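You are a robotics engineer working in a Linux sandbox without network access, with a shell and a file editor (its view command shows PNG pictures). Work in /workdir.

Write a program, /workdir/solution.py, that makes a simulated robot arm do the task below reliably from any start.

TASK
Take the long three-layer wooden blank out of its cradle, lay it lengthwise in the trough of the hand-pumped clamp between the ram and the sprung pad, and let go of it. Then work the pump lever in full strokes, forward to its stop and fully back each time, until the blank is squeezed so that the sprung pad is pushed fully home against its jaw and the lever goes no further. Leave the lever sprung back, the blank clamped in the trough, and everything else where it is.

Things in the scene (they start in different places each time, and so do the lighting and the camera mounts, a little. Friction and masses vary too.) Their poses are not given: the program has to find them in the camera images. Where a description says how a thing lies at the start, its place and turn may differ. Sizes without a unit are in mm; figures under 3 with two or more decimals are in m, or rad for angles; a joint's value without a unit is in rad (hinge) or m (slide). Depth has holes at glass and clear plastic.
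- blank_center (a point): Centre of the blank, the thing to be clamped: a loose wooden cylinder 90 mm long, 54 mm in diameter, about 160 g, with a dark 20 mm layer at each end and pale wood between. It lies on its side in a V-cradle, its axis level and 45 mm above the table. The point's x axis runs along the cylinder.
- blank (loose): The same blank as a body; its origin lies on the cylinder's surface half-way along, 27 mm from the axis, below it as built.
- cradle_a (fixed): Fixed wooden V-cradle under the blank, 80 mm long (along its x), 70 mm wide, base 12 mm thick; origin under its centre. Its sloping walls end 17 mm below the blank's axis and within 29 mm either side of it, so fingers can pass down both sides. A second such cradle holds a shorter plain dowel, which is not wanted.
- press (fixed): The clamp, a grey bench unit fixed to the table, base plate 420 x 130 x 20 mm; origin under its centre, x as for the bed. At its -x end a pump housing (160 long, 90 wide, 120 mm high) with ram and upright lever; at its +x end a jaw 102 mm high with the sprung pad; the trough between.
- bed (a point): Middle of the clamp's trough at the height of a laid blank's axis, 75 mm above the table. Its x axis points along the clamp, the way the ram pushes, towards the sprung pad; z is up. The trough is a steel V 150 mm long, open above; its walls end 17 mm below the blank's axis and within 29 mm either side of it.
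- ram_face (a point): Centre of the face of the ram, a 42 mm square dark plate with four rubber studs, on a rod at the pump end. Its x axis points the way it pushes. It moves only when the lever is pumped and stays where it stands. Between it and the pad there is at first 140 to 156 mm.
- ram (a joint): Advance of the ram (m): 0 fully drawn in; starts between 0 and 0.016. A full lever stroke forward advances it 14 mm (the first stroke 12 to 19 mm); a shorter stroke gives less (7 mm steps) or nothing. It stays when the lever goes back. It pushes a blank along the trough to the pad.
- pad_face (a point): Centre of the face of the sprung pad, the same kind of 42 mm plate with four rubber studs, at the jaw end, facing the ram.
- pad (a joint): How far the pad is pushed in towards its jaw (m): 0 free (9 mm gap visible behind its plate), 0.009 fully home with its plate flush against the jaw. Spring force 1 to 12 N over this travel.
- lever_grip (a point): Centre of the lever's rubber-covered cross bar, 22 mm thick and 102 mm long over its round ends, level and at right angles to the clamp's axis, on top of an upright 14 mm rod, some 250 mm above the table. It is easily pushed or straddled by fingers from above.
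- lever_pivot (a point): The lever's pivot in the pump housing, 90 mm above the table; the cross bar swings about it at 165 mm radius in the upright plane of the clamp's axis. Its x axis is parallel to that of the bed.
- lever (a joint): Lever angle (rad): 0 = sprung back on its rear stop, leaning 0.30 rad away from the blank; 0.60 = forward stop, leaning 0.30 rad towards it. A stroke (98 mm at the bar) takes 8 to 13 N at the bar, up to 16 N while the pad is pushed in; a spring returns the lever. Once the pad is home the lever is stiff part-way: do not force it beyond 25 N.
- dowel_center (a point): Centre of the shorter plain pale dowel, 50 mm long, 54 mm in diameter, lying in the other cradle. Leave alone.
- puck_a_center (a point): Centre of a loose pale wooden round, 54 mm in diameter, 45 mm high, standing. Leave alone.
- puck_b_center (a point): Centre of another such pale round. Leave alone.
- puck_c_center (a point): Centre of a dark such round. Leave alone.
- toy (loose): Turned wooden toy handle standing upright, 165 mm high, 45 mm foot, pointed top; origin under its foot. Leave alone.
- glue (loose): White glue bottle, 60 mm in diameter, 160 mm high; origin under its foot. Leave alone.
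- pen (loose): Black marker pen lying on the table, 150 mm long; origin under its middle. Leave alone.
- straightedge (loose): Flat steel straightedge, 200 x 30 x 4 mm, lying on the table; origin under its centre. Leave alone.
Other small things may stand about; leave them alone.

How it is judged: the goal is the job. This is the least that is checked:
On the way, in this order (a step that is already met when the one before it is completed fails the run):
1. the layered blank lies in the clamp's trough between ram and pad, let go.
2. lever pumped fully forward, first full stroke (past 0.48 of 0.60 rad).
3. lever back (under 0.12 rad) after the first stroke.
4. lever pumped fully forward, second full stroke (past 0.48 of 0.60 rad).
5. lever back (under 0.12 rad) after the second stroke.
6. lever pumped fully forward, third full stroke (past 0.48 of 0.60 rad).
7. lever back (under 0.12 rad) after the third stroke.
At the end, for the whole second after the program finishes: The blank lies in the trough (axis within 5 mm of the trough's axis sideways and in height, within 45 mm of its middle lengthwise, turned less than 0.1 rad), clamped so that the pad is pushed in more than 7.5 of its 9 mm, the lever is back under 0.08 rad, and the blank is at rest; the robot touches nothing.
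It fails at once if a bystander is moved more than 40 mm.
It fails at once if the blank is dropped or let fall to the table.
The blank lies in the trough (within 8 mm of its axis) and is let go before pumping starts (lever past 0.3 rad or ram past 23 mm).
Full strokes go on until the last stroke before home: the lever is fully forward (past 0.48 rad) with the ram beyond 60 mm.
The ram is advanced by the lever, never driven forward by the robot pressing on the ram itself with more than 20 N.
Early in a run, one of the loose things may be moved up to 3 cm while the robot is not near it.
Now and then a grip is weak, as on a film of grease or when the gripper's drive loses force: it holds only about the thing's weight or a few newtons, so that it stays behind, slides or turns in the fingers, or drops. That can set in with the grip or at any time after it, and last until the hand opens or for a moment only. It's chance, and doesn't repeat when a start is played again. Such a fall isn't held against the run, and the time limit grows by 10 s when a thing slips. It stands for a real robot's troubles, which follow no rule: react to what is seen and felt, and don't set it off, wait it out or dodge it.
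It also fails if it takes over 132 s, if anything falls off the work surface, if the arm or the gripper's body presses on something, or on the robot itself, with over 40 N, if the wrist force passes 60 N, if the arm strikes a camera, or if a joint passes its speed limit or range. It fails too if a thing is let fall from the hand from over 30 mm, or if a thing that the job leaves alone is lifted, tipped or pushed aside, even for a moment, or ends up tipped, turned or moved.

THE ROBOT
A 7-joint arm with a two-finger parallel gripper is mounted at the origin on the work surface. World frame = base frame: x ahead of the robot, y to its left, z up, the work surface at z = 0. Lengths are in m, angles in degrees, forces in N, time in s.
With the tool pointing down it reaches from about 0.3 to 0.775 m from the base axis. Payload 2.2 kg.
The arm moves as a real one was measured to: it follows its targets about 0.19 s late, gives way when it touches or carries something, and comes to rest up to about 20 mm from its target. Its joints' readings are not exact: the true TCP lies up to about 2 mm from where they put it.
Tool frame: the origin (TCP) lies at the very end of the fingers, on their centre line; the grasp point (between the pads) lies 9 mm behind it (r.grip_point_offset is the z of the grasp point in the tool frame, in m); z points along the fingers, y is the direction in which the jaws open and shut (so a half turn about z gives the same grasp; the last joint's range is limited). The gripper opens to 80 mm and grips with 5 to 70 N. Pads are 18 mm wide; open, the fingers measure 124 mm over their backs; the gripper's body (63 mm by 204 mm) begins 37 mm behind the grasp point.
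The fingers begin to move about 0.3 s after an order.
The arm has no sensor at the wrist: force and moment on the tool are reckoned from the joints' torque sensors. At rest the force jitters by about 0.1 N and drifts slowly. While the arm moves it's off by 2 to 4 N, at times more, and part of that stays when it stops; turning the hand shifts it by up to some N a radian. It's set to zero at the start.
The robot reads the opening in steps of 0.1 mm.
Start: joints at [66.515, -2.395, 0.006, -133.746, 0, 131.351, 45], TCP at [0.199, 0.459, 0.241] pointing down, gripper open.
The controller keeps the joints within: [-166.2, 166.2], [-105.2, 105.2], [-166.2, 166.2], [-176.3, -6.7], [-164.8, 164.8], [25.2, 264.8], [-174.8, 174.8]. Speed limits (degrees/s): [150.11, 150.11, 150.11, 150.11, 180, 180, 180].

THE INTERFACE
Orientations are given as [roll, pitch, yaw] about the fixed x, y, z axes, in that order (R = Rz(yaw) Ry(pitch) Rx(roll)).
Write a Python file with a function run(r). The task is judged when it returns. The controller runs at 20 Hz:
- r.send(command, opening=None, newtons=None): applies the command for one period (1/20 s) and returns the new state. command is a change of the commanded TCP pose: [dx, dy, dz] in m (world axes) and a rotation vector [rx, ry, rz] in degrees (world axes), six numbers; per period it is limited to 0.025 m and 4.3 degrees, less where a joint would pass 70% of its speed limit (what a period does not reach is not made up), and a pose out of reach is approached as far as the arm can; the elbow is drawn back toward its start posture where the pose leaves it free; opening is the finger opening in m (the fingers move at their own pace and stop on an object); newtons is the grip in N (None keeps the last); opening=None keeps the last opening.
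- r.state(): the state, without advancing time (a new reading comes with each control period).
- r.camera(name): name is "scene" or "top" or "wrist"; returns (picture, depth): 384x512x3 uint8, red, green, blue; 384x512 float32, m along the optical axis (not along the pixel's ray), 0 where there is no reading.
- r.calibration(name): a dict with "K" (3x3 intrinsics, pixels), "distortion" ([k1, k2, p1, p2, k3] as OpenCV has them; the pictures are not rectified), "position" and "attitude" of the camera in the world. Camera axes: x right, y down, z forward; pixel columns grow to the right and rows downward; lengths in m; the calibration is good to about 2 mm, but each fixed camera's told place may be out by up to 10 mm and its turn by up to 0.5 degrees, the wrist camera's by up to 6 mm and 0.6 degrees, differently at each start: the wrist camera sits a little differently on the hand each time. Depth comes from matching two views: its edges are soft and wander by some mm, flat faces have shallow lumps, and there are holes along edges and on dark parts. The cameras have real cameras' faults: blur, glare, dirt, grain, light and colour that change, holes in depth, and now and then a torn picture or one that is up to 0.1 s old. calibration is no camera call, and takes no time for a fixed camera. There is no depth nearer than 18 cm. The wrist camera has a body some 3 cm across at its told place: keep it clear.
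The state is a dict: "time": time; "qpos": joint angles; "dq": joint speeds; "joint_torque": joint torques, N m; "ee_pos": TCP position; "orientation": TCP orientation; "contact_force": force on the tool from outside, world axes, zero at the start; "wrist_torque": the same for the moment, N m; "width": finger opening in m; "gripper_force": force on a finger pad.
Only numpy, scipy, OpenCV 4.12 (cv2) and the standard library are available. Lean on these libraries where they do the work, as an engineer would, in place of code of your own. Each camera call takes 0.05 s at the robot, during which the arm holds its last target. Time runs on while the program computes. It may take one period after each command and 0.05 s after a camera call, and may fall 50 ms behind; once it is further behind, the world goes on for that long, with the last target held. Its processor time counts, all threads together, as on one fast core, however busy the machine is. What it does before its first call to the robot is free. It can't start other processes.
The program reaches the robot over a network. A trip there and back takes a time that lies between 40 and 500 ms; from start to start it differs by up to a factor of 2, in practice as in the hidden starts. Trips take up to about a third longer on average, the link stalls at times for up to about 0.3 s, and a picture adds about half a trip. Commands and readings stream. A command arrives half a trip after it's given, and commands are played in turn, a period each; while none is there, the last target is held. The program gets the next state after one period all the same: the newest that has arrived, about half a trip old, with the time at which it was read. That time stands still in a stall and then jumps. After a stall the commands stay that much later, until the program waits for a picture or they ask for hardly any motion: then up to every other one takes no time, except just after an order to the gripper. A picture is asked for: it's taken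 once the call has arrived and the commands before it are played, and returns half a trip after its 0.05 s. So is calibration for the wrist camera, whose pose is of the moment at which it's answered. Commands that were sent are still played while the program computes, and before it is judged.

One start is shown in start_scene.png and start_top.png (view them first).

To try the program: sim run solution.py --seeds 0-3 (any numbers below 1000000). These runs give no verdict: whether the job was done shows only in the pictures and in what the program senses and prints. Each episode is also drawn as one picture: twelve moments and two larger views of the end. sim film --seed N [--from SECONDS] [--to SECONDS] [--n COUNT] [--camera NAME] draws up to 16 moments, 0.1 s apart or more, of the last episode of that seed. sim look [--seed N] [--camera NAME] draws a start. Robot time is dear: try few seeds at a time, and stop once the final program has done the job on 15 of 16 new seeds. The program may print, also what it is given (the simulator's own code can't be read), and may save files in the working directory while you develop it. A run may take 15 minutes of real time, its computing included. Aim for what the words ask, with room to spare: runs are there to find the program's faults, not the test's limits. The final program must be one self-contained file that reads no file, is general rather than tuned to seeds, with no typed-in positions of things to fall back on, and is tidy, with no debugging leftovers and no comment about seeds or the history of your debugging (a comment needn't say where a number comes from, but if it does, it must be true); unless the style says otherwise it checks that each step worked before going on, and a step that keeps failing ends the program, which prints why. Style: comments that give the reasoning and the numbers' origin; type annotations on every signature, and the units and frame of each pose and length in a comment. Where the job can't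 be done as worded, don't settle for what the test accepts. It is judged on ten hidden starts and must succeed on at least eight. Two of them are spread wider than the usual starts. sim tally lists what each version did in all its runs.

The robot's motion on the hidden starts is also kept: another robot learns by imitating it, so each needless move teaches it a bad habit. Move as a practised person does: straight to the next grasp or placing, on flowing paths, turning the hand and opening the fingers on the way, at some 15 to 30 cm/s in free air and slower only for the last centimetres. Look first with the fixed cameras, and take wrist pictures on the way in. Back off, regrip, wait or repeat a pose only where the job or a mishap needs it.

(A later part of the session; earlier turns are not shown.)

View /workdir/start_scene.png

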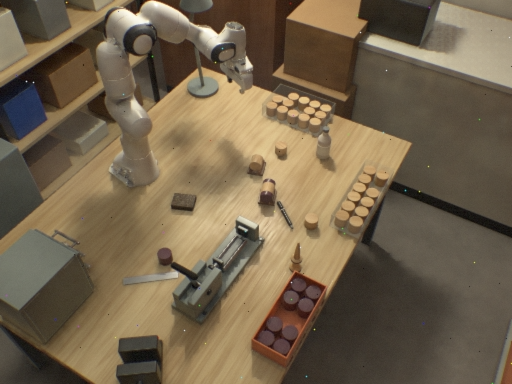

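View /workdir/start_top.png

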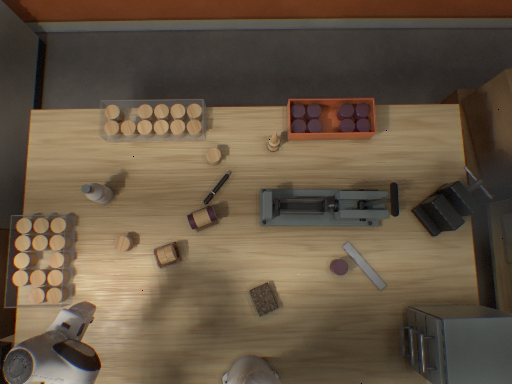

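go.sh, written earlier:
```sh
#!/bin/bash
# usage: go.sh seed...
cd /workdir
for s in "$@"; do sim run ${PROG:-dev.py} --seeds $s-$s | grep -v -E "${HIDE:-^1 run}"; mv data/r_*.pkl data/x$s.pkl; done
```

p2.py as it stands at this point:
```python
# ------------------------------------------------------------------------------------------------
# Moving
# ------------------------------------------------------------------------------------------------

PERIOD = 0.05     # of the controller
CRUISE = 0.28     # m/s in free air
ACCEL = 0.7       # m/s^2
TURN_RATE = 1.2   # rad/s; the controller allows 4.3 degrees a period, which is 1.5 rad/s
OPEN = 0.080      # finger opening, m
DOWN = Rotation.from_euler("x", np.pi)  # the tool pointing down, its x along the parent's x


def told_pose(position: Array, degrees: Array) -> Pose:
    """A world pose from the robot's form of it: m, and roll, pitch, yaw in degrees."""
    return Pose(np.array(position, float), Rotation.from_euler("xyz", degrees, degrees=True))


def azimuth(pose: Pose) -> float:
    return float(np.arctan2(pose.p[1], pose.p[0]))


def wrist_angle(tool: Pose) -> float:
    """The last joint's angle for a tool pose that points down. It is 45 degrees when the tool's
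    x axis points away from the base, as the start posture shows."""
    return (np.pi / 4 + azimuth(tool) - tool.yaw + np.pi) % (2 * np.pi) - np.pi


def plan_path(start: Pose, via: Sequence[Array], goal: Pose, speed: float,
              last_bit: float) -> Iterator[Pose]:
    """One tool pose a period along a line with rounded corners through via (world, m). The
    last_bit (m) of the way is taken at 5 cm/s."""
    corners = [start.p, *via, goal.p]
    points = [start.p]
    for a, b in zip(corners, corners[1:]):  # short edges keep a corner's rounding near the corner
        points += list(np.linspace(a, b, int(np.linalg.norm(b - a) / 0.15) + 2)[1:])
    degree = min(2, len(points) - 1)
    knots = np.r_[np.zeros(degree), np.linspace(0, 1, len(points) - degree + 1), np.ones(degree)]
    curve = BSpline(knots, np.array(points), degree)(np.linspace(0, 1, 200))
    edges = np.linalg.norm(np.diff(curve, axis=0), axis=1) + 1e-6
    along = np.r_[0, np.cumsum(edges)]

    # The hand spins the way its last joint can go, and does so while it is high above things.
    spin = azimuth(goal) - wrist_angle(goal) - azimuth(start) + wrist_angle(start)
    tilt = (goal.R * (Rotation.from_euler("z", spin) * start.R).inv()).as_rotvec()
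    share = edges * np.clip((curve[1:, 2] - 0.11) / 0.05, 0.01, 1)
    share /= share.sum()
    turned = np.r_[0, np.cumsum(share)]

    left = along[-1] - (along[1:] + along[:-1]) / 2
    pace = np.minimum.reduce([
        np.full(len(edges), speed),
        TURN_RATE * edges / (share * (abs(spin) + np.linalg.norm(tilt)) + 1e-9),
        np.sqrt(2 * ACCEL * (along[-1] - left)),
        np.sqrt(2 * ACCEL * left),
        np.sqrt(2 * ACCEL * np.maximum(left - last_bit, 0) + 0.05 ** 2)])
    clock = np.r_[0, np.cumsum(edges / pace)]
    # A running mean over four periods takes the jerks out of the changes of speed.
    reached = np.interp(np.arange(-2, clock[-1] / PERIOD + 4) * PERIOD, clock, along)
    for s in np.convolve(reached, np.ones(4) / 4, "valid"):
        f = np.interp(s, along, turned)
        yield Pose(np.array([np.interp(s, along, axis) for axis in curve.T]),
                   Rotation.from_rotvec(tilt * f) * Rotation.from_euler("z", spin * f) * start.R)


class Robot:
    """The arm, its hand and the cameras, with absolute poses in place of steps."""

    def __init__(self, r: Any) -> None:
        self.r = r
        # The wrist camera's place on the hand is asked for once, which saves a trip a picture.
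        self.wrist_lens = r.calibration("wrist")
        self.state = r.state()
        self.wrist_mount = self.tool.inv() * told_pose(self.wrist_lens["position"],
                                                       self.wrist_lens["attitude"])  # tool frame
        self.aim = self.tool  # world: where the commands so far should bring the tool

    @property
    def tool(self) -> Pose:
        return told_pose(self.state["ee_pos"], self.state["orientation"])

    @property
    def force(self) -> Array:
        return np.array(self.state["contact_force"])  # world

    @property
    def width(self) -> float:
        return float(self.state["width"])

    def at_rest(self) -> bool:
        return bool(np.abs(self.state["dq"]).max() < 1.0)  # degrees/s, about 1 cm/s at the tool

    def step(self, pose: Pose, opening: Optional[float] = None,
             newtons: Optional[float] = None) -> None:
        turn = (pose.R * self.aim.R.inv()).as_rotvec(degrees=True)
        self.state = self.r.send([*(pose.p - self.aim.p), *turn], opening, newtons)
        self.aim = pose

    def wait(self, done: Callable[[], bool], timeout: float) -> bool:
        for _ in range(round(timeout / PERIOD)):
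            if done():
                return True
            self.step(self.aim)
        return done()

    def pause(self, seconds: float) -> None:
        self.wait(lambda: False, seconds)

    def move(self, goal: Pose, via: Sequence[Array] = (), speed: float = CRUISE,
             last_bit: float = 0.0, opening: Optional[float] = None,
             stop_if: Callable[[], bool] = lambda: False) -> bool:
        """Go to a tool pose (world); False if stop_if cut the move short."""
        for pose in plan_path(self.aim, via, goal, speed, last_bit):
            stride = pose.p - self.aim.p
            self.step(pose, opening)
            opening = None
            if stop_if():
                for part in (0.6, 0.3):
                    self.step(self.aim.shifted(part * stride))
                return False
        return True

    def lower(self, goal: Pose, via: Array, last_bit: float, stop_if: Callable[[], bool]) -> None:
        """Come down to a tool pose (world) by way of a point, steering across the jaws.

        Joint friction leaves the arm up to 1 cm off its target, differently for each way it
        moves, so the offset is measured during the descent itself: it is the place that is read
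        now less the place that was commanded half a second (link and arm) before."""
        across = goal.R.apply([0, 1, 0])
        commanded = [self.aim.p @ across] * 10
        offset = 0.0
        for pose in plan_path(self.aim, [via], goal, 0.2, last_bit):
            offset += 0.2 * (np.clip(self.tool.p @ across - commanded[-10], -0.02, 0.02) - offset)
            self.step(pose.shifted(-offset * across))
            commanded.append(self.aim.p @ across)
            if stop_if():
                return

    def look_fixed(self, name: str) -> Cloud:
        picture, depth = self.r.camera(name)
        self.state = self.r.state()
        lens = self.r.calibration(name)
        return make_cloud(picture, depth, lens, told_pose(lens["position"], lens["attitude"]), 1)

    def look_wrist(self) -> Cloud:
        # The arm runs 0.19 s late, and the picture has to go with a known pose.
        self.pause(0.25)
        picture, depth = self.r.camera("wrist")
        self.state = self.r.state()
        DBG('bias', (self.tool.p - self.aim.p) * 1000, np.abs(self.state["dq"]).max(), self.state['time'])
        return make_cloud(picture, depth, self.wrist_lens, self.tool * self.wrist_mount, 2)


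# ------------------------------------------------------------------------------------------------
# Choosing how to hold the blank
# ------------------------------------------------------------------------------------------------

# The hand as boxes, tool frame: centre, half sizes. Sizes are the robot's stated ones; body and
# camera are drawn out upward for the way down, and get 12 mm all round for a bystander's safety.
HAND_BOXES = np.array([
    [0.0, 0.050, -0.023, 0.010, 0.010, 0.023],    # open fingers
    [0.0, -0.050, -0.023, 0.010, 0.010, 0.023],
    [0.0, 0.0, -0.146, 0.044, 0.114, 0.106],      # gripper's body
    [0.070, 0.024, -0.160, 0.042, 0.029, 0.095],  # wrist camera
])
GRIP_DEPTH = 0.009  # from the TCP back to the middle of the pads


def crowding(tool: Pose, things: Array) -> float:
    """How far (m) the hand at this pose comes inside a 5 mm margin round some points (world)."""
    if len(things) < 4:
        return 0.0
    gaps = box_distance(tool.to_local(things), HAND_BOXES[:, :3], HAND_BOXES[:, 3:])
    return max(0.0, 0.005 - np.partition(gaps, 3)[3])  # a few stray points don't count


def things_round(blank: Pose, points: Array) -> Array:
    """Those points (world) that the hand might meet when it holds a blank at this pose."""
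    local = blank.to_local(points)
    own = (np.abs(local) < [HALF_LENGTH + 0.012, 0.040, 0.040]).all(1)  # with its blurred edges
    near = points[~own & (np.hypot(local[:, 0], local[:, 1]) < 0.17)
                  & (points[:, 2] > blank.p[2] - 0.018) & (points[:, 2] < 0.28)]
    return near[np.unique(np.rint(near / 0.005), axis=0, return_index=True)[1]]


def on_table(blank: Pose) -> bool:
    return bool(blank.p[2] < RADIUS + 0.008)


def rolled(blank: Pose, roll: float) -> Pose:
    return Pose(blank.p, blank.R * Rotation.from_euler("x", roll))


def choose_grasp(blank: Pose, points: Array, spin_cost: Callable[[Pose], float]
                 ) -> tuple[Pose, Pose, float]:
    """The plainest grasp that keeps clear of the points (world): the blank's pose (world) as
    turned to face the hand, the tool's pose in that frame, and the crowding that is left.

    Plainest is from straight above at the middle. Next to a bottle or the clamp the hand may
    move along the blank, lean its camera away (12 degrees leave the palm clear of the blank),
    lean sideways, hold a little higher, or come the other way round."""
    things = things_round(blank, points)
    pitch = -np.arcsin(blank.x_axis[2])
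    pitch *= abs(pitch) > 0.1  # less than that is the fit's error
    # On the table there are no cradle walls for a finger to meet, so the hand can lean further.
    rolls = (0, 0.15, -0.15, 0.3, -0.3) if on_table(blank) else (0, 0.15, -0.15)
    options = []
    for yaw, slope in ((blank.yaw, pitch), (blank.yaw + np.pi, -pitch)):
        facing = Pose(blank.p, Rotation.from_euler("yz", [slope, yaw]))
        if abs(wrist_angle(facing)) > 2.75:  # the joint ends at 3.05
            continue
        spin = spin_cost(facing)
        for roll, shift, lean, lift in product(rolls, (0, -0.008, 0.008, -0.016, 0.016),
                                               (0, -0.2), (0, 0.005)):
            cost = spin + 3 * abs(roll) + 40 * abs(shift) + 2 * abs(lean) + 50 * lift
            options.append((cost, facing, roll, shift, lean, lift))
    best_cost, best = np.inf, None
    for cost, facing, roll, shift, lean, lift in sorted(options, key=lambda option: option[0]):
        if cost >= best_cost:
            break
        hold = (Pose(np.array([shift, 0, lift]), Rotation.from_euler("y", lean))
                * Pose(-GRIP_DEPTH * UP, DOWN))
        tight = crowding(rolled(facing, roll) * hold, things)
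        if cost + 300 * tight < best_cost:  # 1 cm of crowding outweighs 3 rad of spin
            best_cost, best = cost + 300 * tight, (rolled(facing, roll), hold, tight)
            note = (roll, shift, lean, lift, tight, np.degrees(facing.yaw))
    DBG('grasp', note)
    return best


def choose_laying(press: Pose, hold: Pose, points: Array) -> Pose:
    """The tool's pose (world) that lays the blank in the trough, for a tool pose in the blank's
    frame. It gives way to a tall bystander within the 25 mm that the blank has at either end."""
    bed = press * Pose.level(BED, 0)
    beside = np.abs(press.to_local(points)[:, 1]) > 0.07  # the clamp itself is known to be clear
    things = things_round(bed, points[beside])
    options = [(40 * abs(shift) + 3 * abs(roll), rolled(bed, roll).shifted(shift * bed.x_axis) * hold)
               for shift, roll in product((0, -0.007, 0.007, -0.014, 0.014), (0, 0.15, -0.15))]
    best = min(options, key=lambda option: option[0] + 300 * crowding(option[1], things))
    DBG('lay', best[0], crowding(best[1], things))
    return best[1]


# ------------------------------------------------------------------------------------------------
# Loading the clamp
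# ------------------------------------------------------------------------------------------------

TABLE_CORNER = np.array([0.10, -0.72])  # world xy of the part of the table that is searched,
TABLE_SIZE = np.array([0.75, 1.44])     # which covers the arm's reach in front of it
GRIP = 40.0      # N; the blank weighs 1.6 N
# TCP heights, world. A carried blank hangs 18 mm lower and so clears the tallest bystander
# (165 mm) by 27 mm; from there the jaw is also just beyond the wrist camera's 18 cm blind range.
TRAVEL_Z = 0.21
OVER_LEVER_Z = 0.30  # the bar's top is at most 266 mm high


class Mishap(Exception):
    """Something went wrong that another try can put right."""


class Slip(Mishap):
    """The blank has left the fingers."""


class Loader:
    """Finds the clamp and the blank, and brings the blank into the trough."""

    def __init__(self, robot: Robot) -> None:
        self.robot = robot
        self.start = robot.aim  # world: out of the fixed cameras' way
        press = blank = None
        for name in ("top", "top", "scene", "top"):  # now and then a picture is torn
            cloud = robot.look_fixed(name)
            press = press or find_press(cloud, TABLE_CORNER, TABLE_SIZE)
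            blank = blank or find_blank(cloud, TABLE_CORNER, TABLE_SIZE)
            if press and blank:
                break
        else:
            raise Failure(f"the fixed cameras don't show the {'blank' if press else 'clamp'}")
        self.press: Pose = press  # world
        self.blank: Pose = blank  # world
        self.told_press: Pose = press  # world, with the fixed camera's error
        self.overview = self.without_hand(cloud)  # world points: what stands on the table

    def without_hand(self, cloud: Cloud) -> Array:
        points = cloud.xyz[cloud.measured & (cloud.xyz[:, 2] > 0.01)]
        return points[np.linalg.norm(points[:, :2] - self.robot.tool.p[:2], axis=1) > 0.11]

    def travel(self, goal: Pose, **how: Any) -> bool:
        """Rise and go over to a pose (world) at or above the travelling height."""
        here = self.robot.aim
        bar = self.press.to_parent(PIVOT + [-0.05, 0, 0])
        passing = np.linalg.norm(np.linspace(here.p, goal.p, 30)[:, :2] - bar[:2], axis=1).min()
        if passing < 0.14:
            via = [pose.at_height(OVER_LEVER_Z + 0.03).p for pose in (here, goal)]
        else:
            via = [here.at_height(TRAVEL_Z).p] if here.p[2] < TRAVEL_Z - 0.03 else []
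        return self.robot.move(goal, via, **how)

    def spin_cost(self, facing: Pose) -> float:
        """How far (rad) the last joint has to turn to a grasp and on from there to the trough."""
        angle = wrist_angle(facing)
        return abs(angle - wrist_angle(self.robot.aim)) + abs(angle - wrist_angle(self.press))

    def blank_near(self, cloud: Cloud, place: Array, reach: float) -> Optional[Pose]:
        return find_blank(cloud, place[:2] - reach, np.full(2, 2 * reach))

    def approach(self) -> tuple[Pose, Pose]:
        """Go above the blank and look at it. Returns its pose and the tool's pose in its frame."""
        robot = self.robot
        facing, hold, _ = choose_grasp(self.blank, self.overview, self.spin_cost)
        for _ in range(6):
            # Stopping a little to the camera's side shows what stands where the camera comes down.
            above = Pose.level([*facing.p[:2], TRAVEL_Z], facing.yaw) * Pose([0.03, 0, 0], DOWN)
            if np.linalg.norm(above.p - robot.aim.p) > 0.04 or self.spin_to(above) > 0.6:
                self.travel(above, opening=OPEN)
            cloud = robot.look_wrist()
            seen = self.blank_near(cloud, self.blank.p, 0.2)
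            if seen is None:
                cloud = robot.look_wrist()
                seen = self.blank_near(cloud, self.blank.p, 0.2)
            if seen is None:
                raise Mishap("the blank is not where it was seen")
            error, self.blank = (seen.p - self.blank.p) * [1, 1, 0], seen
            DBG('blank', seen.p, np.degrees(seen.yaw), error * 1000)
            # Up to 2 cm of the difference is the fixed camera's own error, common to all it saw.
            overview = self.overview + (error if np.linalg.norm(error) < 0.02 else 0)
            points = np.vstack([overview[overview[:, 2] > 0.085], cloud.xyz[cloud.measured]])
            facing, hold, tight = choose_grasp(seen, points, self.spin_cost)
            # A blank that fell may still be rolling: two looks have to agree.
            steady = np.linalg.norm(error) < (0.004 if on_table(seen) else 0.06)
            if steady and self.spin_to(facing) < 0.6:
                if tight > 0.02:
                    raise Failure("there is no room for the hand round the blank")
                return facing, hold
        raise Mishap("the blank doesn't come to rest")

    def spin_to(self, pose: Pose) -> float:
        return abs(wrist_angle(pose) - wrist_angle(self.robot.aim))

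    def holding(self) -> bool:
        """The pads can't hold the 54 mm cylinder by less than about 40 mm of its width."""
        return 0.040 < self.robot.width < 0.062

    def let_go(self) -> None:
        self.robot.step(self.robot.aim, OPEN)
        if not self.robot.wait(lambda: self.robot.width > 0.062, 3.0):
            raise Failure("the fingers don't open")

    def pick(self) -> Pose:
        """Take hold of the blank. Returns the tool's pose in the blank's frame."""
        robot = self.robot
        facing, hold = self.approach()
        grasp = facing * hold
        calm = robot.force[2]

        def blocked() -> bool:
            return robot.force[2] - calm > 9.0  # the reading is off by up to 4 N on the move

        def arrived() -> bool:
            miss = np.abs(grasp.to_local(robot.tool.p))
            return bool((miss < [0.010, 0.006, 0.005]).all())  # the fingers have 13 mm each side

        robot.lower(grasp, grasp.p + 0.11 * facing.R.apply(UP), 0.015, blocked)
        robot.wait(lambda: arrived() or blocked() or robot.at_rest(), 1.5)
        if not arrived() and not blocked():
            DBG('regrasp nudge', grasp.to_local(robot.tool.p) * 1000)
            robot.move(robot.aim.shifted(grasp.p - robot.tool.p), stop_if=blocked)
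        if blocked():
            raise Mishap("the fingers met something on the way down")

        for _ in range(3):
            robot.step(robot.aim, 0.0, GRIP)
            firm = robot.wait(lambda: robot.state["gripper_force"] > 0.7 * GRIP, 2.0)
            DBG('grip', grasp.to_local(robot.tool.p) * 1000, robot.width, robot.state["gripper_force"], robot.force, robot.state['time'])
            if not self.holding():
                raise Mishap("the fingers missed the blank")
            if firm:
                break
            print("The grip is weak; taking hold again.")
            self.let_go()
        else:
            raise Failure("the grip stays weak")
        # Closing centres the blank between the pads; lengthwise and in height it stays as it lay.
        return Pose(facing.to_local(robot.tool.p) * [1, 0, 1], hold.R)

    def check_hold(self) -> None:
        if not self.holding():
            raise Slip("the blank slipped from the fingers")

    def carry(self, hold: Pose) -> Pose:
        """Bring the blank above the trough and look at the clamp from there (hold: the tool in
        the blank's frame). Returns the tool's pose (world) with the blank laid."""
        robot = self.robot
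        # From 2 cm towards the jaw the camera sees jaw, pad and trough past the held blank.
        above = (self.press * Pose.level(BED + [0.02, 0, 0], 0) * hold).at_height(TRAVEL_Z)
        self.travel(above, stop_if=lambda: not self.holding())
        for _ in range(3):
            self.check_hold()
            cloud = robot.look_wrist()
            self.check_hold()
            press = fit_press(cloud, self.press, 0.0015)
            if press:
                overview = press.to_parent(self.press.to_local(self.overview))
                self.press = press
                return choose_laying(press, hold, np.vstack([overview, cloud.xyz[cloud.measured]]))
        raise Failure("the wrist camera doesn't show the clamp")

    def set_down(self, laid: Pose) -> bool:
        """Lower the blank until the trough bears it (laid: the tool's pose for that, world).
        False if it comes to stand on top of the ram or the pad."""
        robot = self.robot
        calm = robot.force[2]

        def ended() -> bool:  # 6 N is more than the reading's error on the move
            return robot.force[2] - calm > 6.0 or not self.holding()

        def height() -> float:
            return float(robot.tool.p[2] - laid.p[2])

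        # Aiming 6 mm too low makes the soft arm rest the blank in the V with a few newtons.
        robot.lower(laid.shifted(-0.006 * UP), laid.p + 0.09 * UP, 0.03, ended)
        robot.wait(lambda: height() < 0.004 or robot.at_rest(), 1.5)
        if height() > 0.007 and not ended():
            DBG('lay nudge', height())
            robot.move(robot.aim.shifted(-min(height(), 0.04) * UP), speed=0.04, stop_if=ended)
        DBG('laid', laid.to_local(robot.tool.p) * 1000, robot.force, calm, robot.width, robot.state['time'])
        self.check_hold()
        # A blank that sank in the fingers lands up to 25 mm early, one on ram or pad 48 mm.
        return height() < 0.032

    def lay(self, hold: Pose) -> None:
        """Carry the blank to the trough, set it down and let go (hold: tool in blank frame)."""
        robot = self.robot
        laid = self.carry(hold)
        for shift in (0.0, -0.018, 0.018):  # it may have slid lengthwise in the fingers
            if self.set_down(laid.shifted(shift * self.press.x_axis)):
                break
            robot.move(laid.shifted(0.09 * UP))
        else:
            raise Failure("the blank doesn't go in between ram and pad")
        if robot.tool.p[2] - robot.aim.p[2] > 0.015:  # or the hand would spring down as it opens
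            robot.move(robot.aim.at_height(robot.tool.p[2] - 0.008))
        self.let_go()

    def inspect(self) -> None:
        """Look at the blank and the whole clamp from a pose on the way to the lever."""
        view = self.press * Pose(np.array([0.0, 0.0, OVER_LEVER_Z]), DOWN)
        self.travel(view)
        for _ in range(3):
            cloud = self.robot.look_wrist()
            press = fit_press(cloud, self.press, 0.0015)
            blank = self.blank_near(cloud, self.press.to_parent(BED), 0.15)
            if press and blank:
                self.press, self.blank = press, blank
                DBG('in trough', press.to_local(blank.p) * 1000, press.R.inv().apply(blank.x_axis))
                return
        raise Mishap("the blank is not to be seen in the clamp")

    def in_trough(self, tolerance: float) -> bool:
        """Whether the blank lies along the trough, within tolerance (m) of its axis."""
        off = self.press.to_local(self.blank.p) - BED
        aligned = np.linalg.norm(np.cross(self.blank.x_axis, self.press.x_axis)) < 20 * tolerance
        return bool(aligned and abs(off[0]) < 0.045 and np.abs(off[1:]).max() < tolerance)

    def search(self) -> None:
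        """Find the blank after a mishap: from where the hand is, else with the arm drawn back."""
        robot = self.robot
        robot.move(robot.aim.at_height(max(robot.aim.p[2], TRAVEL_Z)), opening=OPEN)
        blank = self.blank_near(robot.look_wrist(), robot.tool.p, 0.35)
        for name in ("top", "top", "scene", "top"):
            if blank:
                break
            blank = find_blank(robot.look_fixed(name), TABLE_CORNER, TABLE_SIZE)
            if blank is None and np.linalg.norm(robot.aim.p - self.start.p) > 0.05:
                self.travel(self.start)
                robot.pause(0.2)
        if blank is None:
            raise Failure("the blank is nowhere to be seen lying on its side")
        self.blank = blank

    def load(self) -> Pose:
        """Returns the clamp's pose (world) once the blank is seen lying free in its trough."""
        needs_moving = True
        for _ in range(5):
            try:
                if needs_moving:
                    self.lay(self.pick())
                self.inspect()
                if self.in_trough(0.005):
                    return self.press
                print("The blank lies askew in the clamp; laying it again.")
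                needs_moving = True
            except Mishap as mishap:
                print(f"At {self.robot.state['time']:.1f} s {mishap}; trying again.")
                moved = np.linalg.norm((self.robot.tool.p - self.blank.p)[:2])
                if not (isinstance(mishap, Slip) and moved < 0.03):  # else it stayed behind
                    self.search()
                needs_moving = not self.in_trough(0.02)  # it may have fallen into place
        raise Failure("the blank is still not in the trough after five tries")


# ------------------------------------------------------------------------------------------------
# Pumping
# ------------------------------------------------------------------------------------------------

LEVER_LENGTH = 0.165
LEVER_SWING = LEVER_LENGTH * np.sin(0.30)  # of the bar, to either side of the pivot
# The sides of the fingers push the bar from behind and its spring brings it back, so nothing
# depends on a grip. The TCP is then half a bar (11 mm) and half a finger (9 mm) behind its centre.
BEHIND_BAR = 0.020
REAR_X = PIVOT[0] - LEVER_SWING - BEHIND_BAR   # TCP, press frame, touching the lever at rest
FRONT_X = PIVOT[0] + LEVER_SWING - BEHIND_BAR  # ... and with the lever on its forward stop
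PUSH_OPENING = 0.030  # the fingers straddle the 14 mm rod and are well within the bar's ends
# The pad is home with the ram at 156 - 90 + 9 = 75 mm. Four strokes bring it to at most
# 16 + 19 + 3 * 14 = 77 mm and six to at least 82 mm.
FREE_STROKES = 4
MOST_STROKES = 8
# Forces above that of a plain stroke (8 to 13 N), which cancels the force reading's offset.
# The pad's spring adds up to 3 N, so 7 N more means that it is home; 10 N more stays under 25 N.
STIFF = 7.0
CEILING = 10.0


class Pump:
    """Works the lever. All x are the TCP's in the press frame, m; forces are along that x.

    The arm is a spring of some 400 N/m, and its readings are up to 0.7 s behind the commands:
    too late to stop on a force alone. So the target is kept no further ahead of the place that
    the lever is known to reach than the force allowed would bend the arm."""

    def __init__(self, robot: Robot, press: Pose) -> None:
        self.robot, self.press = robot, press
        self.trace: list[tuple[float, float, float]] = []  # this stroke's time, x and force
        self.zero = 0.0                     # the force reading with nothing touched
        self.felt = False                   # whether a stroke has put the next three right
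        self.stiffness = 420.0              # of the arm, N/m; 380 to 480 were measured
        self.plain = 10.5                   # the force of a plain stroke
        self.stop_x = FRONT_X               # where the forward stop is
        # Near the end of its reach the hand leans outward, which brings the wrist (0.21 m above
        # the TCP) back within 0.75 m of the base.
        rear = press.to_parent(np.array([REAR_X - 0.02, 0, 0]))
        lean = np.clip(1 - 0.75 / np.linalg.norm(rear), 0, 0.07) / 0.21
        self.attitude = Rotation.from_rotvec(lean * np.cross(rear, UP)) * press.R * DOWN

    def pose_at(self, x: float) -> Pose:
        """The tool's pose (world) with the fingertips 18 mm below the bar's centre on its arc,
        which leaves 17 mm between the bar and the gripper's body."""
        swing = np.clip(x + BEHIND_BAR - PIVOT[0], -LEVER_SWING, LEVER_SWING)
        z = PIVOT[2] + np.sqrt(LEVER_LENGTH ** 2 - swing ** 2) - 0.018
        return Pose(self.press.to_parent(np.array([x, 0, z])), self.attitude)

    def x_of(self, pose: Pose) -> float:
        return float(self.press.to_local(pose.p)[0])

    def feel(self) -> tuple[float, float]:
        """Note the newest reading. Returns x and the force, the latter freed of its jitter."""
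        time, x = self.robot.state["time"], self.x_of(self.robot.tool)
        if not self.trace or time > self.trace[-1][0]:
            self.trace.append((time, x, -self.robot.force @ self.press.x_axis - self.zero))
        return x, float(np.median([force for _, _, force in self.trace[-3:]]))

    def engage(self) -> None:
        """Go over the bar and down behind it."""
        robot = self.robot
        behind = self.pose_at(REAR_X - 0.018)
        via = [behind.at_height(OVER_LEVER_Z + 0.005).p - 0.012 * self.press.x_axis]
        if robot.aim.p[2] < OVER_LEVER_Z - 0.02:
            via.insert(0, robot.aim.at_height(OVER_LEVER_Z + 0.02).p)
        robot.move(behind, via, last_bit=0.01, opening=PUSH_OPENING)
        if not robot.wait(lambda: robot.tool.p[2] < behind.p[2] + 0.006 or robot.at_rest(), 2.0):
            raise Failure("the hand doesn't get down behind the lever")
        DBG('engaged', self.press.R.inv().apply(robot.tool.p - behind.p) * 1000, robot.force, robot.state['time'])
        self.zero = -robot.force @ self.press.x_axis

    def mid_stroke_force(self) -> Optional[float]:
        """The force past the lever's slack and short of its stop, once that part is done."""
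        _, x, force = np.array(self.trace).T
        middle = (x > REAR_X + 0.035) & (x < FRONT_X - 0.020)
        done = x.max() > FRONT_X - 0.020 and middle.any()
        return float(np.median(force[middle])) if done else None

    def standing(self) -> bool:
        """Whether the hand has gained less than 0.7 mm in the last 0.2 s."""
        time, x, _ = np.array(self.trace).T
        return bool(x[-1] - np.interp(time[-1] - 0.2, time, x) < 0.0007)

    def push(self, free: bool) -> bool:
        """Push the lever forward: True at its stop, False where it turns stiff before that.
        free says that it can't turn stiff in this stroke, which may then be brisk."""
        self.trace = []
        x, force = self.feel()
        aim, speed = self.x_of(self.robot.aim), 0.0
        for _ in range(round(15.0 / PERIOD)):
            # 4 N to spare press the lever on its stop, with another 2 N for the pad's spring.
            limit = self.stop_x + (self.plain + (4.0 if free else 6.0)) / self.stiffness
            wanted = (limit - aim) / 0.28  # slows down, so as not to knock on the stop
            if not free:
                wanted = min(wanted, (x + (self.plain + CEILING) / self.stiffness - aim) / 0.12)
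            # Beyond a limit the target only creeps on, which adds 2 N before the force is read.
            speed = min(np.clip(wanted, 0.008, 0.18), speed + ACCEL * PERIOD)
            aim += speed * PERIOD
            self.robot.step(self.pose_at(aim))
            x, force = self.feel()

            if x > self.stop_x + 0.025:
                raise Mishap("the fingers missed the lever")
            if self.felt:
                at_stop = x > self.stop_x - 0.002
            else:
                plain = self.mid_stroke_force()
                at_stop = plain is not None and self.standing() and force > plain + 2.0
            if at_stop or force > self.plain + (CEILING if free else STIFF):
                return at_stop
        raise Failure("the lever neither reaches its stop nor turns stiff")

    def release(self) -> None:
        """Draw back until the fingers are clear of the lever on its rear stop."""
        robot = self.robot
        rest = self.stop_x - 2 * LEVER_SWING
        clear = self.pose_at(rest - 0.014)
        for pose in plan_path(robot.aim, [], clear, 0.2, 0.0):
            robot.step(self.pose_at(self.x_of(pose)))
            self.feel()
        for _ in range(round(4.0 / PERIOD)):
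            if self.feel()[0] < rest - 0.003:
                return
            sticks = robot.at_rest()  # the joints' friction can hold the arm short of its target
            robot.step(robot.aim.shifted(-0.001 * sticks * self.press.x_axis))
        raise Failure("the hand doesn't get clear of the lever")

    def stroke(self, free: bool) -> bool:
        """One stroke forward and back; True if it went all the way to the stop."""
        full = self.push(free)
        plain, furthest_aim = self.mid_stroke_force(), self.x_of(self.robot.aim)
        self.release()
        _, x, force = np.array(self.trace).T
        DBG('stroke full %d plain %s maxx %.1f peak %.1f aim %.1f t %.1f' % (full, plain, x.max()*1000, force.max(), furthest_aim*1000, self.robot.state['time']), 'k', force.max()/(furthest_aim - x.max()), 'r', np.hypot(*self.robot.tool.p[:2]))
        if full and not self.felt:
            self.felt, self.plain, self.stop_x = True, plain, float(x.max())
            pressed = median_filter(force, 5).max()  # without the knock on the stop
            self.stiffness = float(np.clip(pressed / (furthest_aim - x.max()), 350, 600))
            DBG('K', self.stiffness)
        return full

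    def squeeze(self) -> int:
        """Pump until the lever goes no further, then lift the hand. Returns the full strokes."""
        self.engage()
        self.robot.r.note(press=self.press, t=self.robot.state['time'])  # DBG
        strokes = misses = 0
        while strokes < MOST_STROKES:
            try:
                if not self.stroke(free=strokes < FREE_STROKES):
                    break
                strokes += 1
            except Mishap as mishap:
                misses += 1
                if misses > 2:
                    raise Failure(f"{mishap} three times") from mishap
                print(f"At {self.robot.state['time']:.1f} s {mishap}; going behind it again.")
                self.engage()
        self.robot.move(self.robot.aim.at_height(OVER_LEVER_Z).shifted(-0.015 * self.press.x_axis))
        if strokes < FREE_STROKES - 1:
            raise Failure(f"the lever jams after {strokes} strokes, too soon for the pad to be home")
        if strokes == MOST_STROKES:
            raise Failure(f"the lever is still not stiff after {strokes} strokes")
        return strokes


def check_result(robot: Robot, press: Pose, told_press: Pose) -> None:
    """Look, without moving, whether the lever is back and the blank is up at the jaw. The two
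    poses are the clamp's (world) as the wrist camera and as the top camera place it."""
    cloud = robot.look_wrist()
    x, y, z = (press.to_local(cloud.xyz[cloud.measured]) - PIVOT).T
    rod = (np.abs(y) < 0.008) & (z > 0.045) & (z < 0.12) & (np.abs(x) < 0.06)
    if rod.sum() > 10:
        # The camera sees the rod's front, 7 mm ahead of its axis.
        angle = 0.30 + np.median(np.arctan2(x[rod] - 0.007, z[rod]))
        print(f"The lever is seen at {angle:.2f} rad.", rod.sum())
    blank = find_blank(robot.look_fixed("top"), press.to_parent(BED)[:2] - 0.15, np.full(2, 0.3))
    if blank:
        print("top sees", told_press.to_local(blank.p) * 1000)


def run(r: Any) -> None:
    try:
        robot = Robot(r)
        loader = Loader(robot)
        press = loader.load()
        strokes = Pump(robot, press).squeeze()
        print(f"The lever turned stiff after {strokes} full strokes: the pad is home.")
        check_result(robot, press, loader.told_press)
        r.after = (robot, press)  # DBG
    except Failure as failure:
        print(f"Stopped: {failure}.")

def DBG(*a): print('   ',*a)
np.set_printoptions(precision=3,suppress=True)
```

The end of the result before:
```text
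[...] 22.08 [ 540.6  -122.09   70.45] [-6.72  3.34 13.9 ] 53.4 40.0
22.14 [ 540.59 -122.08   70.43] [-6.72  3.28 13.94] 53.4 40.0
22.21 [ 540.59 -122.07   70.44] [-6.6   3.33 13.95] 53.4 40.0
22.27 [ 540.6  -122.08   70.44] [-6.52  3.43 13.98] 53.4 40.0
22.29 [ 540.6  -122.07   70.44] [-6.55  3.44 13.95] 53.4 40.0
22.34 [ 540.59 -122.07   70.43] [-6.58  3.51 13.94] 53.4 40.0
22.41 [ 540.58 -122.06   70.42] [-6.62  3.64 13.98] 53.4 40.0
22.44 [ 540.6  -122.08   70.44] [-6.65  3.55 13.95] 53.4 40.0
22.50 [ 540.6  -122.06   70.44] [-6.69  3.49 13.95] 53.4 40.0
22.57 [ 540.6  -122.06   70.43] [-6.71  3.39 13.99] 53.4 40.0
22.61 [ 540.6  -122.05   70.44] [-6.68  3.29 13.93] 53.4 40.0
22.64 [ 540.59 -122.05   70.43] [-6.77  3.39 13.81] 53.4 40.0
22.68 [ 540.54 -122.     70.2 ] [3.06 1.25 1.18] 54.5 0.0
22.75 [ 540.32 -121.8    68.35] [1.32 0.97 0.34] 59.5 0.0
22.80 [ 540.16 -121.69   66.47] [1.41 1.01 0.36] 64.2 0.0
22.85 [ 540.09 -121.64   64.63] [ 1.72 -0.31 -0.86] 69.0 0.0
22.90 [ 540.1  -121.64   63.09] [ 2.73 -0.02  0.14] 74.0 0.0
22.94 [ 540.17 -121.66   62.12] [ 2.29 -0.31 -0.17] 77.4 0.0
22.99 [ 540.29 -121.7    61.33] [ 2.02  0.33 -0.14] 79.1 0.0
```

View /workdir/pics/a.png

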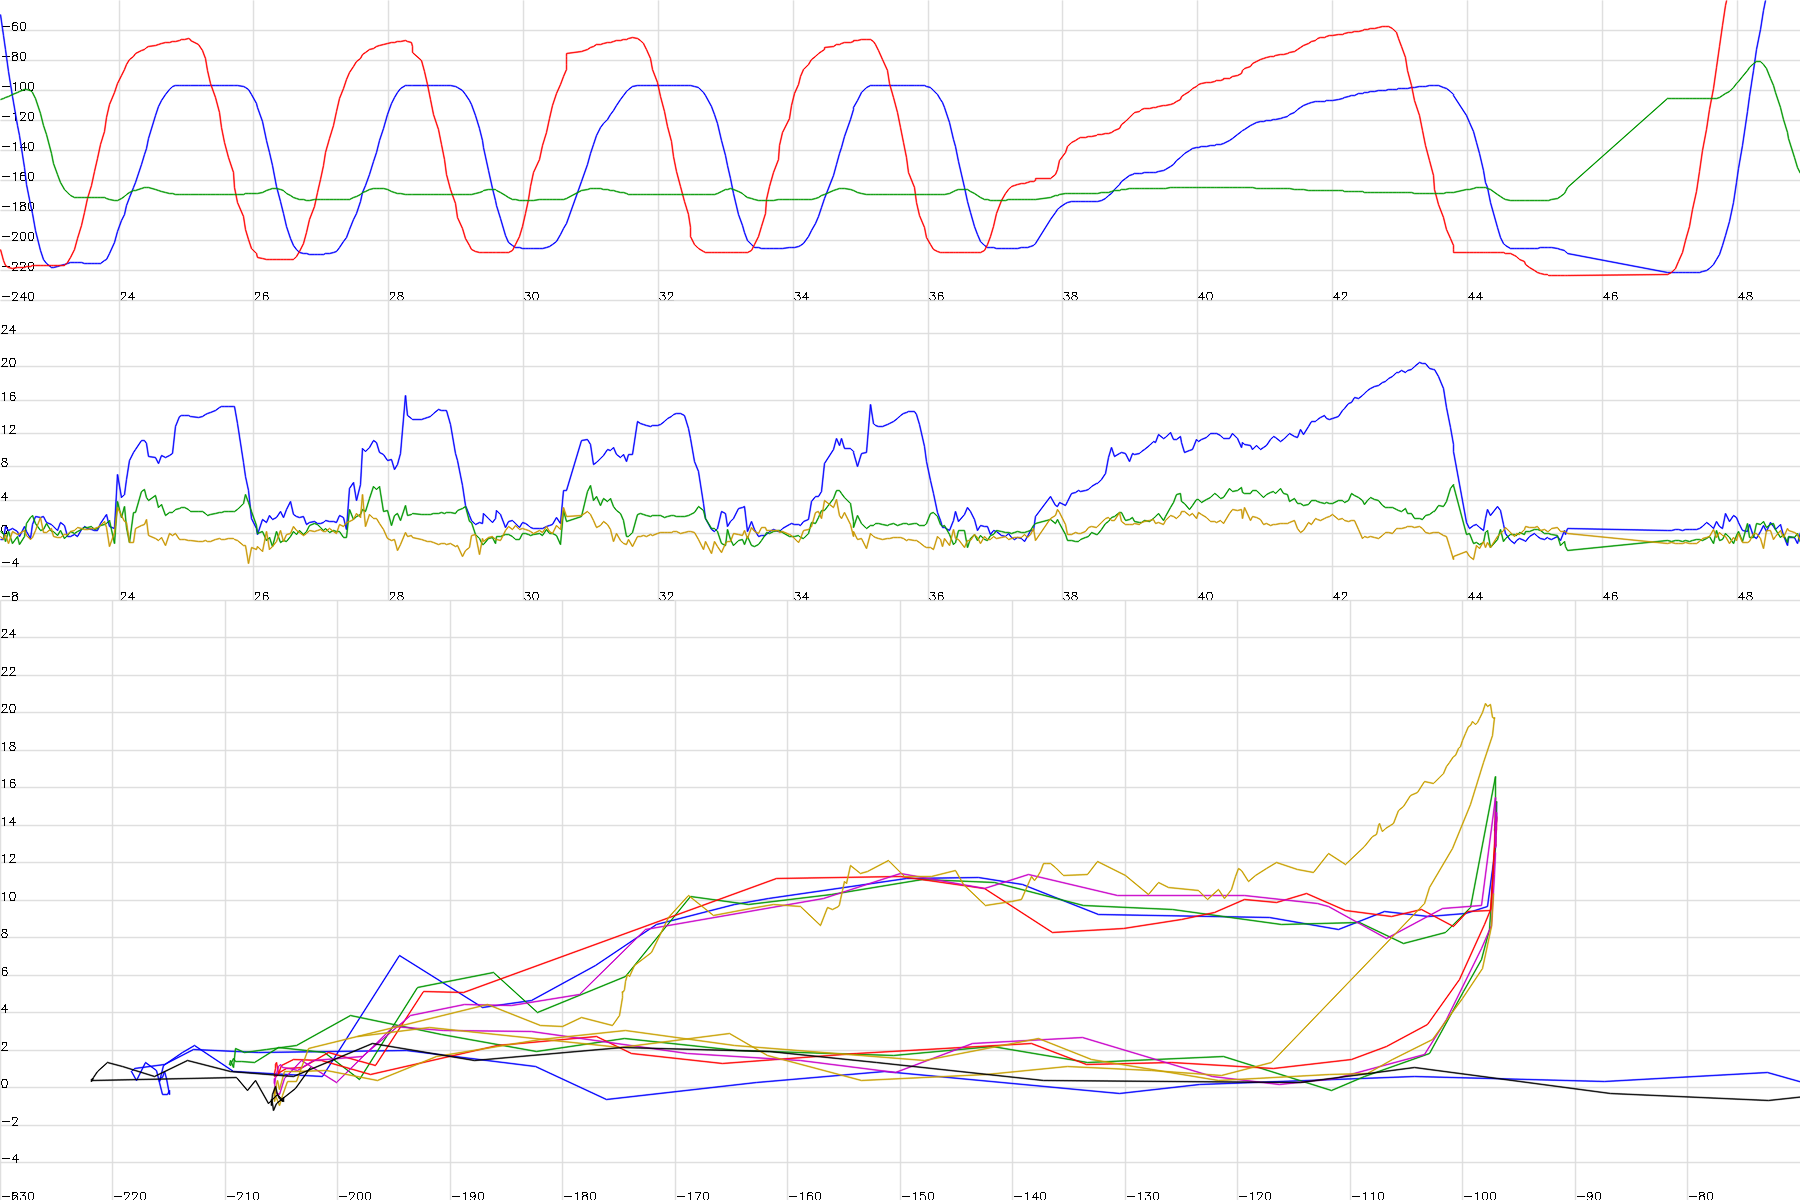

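```bash
cd /workdir; python3 - <<'E'
def rep(s,a,b):
    assert s.count(a)==1,(s.count(a),a)
    return s.replace(a,b)
def between(s,a,b,new):
    i=s.index(a); j=s.index(b,i); return s[:i]+new+s[j:]
s=open('p2.py').read()
s=rep(s,'''        for pose in plan_path(self.aim, via, goal, speed, last_bit):
            stride = pose.p - self.aim.p
            self.step(pose, opening)
            opening = None
''','''        too_hard = np.linalg.norm(self.force) + 20.0
        for pose in plan_path(self.aim, via, goal, speed, last_bit):
            stride = pose.p - self.aim.p
            self.step(pose, opening)
            opening = None
            if np.linalg.norm(self.force) > too_hard:
                for back in np.linspace(self.aim.p, self.tool.p, 10):
                    self.step(Pose(back, self.aim.R))
                raise Failure("the arm ran into something")
''')
s=rep(s,'''    def look_fixed(''','''    def resync(self) -> None:
        """At rest: if the arm is further off than its friction explains (20 mm), the controller
        has cut commands short, so count on from where it is."""
        if np.linalg.norm(self.tool.p - self.aim.p) > 0.025:
            DBG('RESYNC')
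            self.aim = self.tool

    def look_fixed(''')
s=rep(s,"        return make_cloud(picture, depth, self.wrist_lens","        if np.abs(self.state[\"dq\"]).max() < 3.0:\n            self.resync()\n        return make_cloud(picture, depth, self.wrist_lens")
s=rep(s,'''            robot.move(robot.aim.shifted(grasp.p - robot.tool.p), stop_if=blocked)''','''            robot.resync()
            robot.move(robot.aim.shifted(grasp.p - robot.tool.p), stop_if=blocked)''')
s=rep(s,'''def things_round(''','''def overreach(tool: Pose) -> float:
    """How far (m) the wrist, 0.21 m behind the TCP, is outside the ring that the arm can reach."""
    radius = np.hypot(*tool.to_parent(-0.21 * UP)[:2])
    return max(0.0, radius - REACH + 0.02, 0.30 - radius)


def things_round(''')
s=rep(s,'''        tight = crowding(rolled(facing, roll) * hold, things)
''','''        tool = rolled(facing, roll) * hold
        tight = max(crowding(tool, things), overreach(tool))
''')
s=rep(s,"and the crowding that is left.","and the room (m) that it lacks.")
s=rep(s,'"there is no room for the hand round the blank"','"the blank lies where the hand can\'t get at it"')
s=rep(s,'''            if np.linalg.norm(above.p - robot.aim.p)''','''            radius = np.hypot(*above.p[:2])
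            above.p[:2] *= np.clip(radius, 0.33, REACH - 0.03) / radius
            if np.linalg.norm(above.p - robot.aim.p)''')
s=between(s,"        passing = np.linalg.norm","    def spin_cost",'''        line = np.linspace(here.p, goal.p, 31)[:, :2]
        via = [here.at_height(TRAVEL_Z).p] if here.p[2] < TRAVEL_Z - 0.03 else []
        if np.linalg.norm(line - bar[:2], axis=1).min() < 0.14:
            via = [pose.at_height(OVER_LEVER_Z + 0.03).p for pose in (here, goal)]
        if np.hypot(*here.p[:2]) < 0.30:  # the arm can't fold up enough to rise straight here
            outward = 0.33 / np.hypot(*here.p[:2])
            via[:1] = [point * [outward, outward, 1] for point in via[:1]]
        elif np.hypot(*line[15]) < 0.32:  # go round the base
            middle = 0.40 * line[15] / np.hypot(*line[15])
            via.insert(min(len(via), 1), np.r_[middle, via[0][2] if via else goal.p[2]])
        return self.robot.move(goal, via, **how)

''')
s=s.replace("Aiming 6 mm too low","Aiming 4 mm too low").replace("laid.shifted(-0.006 * UP)","laid.shifted(-0.004 * UP)")
s=rep(s,"CEILING = 10.0\n","CEILING = 10.0\nHOME_STIFFNESS = 700.0  # N/m at the bar once the pad is home; about 550 was measured\n")
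s=rep(s,'''                wanted = min(wanted, (x + (self.plain + CEILING) / self.stiffness - aim) / 0.12)
''','''                most = self.plain + CEILING
                give = most / self.stiffness + (most - max(force, self.plain)) / HOME_STIFFNESS
                wanted = min(wanted, (x + give - aim) / 0.3)
''')
s=rep(s,'''                return at_stop
''','''                # Stiff within 2 cm of the stop is still a full stroke, and the next one decides.
                return x > self.stop_x - 0.020
''')
s=between(s,"        if full and not self.felt","        return full",'''        if full and free and plain is not None:
            if not self.plain_forces:
                self.stop_x = float(x.max())
                pressed = median_filter(force, 5).max()  # without the knock on the stop
                self.stiffness = float(np.clip(pressed / (furthest_aim - x.max()), 350, 600))
                DBG('K', self.stiffness)
            self.plain_forces.append(plain)
''')
s=between(s,"        self.felt = False","        # Near the end",'''        self.plain_forces: list[float] = []  # mid-stroke, of the full strokes so far
        self.stop_x = FRONT_X    # the forward stop, until the first stroke has felt it
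        self.stiffness = 420.0   # N/m of the arm, likewise; 380 to 480 were measured
''')
s=rep(s,"            if self.felt:","            if self.plain_forces:")
s=rep(s,"    def pose_at(",'''    @property
    def plain(self) -> float:
        """The force of a plain stroke; at first the middle of the stated 8 to 13 N."""
        return float(np.median(self.plain_forces or [10.5]))

    def pose_at(''')
s=between(s,"def check_result","def run(",'''def check_result(robot: Robot, press: Pose, told_press: Pose) -> None:
    """Look, without moving, whether the lever is back and the blank is up at the jaw. The two
    poses are the clamp's (world) as the wrist camera and as the top camera place it."""
    cloud = robot.look_wrist()
    x, y, z = (press.to_local(cloud.xyz[cloud.measured]) - PIVOT).T
    rod = (np.abs(y) < 0.008) & (z > 0.045) & (z < 0.12) & (np.abs(x) < 0.06)
    if rod.sum() > 20:
        # The camera sees the rod's front, 7 mm ahead of its axis.
        angle = 0.30 + np.median(np.arctan2(x[rod] - 0.007, z[rod]))
        if angle > 0.12:
            raise Failure(f"the lever has not sprung back, it stands at {angle:.2f} rad")
        print(f"The lever is back, at {angle:.2f} rad.")
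    else:
        print("The lever could not be seen for a last check.")

    blank = find_blank(robot.look_fixed("top"), press.to_parent(BED)[:2] - 0.15, np.full(2, 0.3))
    if blank:
        home = BED * [0, 1, 1] + [PAD_FACE_X + 0.009 - HALF_LENGTH, 0, 0]  # press frame
        off = np.linalg.norm(told_press.to_local(blank.p) - home)
        if off > 0.015:  # the top camera is good to about half of that
            raise Failure(f"the blank is seen {off * 1000:.0f} mm from its clamped place")
        print(f"The blank is at the jaw, seen {off * 1000:.0f} mm from its clamped place.")
    else:
        print("The blank could not be seen for a last check.")


''')
open('p2.py','w').write(s)
E
cat p1.py p2.py > cur.py
export HIDE='press score|press fit|1 run|bias|cand'
echo 40 > inj.txt; PROG=inj.py ./go.sh 5;echo 30 > inj.txt; PROG=inj.py ./go.sh 10; echo 75 > inj.txt; PROG=inj.py ./go.sh 9; echo 12 > inj.txt; PROG=inj.py ./go.sh 11
```

```text
seed 5: ran (15.96 s, 0.94 s of it while the program computed)
  peaks (forces smoothed over 0.04 s; joint_speed as a share of its limit): {'wrist_N': 3.68, 'joint_speed': 0.24}
  printed:
        grasp (0, 0, 0, 0, 0.0, np.float64(59.163867245960276))
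        blank [0.454 0.39  0.044] 65.22069632173289 [0.47  3.458 0.   ]
        grasp (0, 0, 0, 0, 0.0, np.float64(65.22069632173289))
        grip [-5.139 -1.273 -0.361] 0.053392 39.885973585769534 [-2.427  0.302  1.134] 5.675
    INJECT 7.6417
        lay 0 0.0
        laid [  15.916    3.604 -136.894] [ 0.692 -0.712  0.205] 0.2773189973604294 0.039334 8.7917
    At 8.8 s the blank slipped from the fingers; trying again.
    Stopped: the blank is nowhere to be seen lying on its side.
seed 5 drawn, picture: /workdir/pics/film_23_5.png
seed 10: ran (60.63 s, 0.91 s of it while the program computed)
  peaks (forces smoothed over 0.04 s; joint_speed as a share of its limit): {'wrist_N': 19.83, 'joint_speed': 0.69}
  printed:
        grasp (0, 0, 0, 0, 0.0, np.float64(98.6703392194533))
        blank [0.628 0.288 0.045] 105.17089911823065 [-6.966  4.285  0.   ]
        grasp (0, 0, 0, 0, 0.0, np.float64(105.17089911823065))
        grip [ 1.042  0.988 -1.553] 0.053392 39.999650716781616 [-0.927 -1.822  0.501] 7.525
    INJECT 8.95
    At 10.9 s the blank slipped from the fingers; trying again.
        grasp (0, -0.016, 0, 0, 0.0, np.float64(95.61510764230242))
        blank [ 0.313 -0.085  0.027] 94.60128552578006 [-5.372  2.907 -0.   ]
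        grasp (0, -0.008, 0, 0, 0.0, np.float64(94.60128552578006))
        blank [ 0.313 -0.085  0.027] 94.67983873510357 [-0.396  0.014 -0.   ]
        grasp (0, -0.008, 0, 0, 0.0, np.float64(94.67983873510357))
        regrasp nudge [  5.812  -2.459 -14.872]
        grip [-0.487  0.933 -1.081] 0.053392 39.98743951320648 [-1.216 -0.741  1.498] 25.8333
        lay 0 0.0
        laid [ 3.959 -1.325 -3.263] [-0.041  0.003  0.034] -1.6796099745795239 0.053392 31.3833
        in trough [77.289  0.028 75.011] [ 1.     0.013 -0.002]
        engaged [0.521 0.384 2.383] [-0.367 -1.669 -0.308] 36.8417
        stroke full 1 plain 9.859115865304178 maxx -98.3 peak 13.9 aim -65.0 t 40.4 k 415.3917120379978 r 0.7173725214148631
        K 408.839716964777
        stroke full 1 plain 9.450772365662976 maxx -98.2 peak 14.2 aim -65.8 t 43.5 k 436.14843448000767 r 0.7161637077749433
        stroke full 1 plain 9.084592884440625 maxx -98.2 peak 13.8 aim -65.7 t 46.6 k 423.70893339688325 r 0.7159183573143576
        stroke full 1 plain 9.594034042529785 maxx -98.2 peak 12.9 aim -66.2 t 49.8 k 401.92633511513407 r 0.7157704274484953
        stroke full 0 plain None maxx -132.5 peak 18.9 aim -87.1 t 53.9 k 416.12880620851615 r 0.7171492713471095
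    The lever turned stiff after 4 full strokes: the pad is home.
    The lever is back, at -0.02 rad.
    The blank is at the jaw, seen 5 mm from its clamped place.
    END 56.2667
    TRUTH blank [110.508   0.04   74.953]
seed 10 drawn, picture: /workdir/pics/film_24_10.png
seed 9: ran (40.43 s, 0.66 s of it while the program computed)
  peaks (forces smoothed over 0.04 s; joint_speed as a share of its limit): {'wrist_N': 31.57, 'joint_speed': 0.49}
  printed:
        grasp (0, 0, 0, 0, 0.0, np.float64(124.405269183883))
        blank [0.372 0.413 0.045] 128.48940062781733 [-11.067  -3.907   0.   ]
        grasp (0, 0, 0, 0, 0.0, np.float64(128.48940062781733))
        grip [-0.628 -3.378 -0.08 ] 0.053392 40.00757575035095 [-2.459 -1.774  3.53 ] 5.4917
        lay 0 0.0
    INJECT 9.7
        laid [  5.877  22.248 -25.547] [6.204 2.439 6.179] -1.5290241659119221 0.00042600000000000005 12.075
    At 12.1 s the blank slipped from the fingers; trying again.
        in trough [92.528 -0.064 75.098] [ 1.    -0.004  0.004]
        engaged [4.534 6.251 1.527] [ 0.346  1.751 -1.165] 17.4
        stroke full 1 plain 9.499198321164899 maxx -100.8 peak 17.4 aim -66.6 t 20.6 k 508.335519426104 r 0.6711494180923406
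        K 501.1208567537094
        stroke full 1 plain 9.283316330744613 maxx -100.8 peak 12.6 aim -73.9 t 23.8 k 469.0881677422335 r 0.6709148250844263
        stroke full 1 plain 9.553584291314092 maxx -100.7 peak 13.7 aim -73.7 t 27.0 k 505.65945484813017 r 0.6693861864409552
        stroke full 1 plain 10.344723697626149 maxx -100.8 peak 13.2 aim -72.7 t 30.3 k 470.22358887466885 r 0.6695061190742541
        stroke full 0 plain None maxx -139.0 peak 19.2 aim -101.1 t 34.4 k 507.46106430309703 r 0.6703408604725433
    The lever turned stiff after 4 full strokes: the pad is home.
    The lever is back, at -0.00 rad.
    The blank is at the jaw, seen 3 mm from its clamped place.
    END 36.3583
    TRUTH blank [110.547   1.165  75.076]
seed 9 drawn, picture: /workdir/pics/film_25_9.png
seed 11: ran (43.93 s, 1.07 s of it while the program computed)
  peaks (forces smoothed over 0.04 s; joint_speed as a share of its limit): {'wrist_N': 37.96, 'joint_speed': 0.36}
  printed:
        grasp (0, 0, 0, 0, 0.0, np.float64(60.08003517330113))
        blank [0.386 0.296 0.044] 61.99741909085926 [ 6.53   0.109 -0.   ]
        grasp (0, 0, 0, 0, 0.0, np.float64(61.99741909085926))
        grip [-5.024 -1.139 -1.251] 0.053392 39.971899484722826 [-1.416 -0.16   2.731] 6.525
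    INJECT 7.1
    At 8.5 s the blank slipped from the fingers; trying again.
        grasp (-0.15, 0.016, 0, 0, np.float64(0.003072990804306738), np.float64(-176.8404500620097))
        blank [0.304 0.582 0.026] 0.49206192665408854 [10.     1.835 -0.   ]
        grasp (0, 0, 0, 0, np.float64(0.010655096796475513), np.float64(-179.5079380733459))
        blank [0.302 0.582 0.026] 0.5959863938351734 [-2.     0.019 -0.   ]
        grasp (0, -0.008, 0, 0, np.float64(0.008124874569126198), np.float64(-179.40401360616485))
        regrasp nudge [  2.399   6.289 -11.502]
        grip [  2.094   0.072 -11.599] 0.056942000000000006 39.86214827746153 [ -3.405 -10.405  20.099] 19.9083
    At 21.4 s the blank slipped from the fingers; trying again.
        grasp (0, -0.008, 0, 0.005, np.float64(0.009407445580661204), np.float64(-179.40401360616485))
        blank [0.296 0.579 0.026] -0.7718114085611523 [-6.    -2.515  0.   ]
        grasp (0, 0, 0, 0, np.float64(0.008674828057196354), np.float64(179.22818859143885))
        blank [0.296 0.579 0.026] -1.0528716142635333 [-0.   -0.37 -0.  ]
        grasp (0, 0, 0, 0, np.float64(0.00971296494315095), np.float64(178.94712838573645))
        regrasp nudge [  5.737   2.428 -11.643]
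        grip [  3.943   2.848 -11.368] 0.057368 40.29098354279995 [-4.073 -1.816 16.028] 28.325
    At 29.8 s the blank slipped from the fingers; trying again.
        grasp (-0.3, 0.016, 0, 0, np.float64(0.004876105293883622), np.float64(178.94712838573645))
        blank [0.29  0.58  0.026] -0.9689350209248749 [-6.     0.908  0.   ]
        grasp (0, 0, 0, 0, np.float64(0.009118455079466112), np.float64(179.03106497907513))
        blank [0.29  0.579 0.026] -1.6244257412182204 [-0.    -0.627 -0.   ]
        grasp (-0.15, -0.016, 0, 0, np.float64(0.0065005559632904985), np.float64(178.3755742587818))
    At 34.6 s the fingers met something on the way down; trying again.
        grasp (-0.15, 0.016, 0, 0, np.float64(0.0029781753468403485), np.float64(178.7327102244722))
        blank [0.291 0.579 0.026] -1.5068163336490352 [1.001 0.307 0.   ]
        grasp (-0.15, -0.016, 0, 0, np.float64(0.006389471789020573), np.float64(178.49318366635097))
    At 40.2 s the fingers met something on the way down; trying again.
    Stopped: the blank is still not in the trough after five tries.
seed 11 drawn, picture: /workdir/pics/film_26_11.png
```

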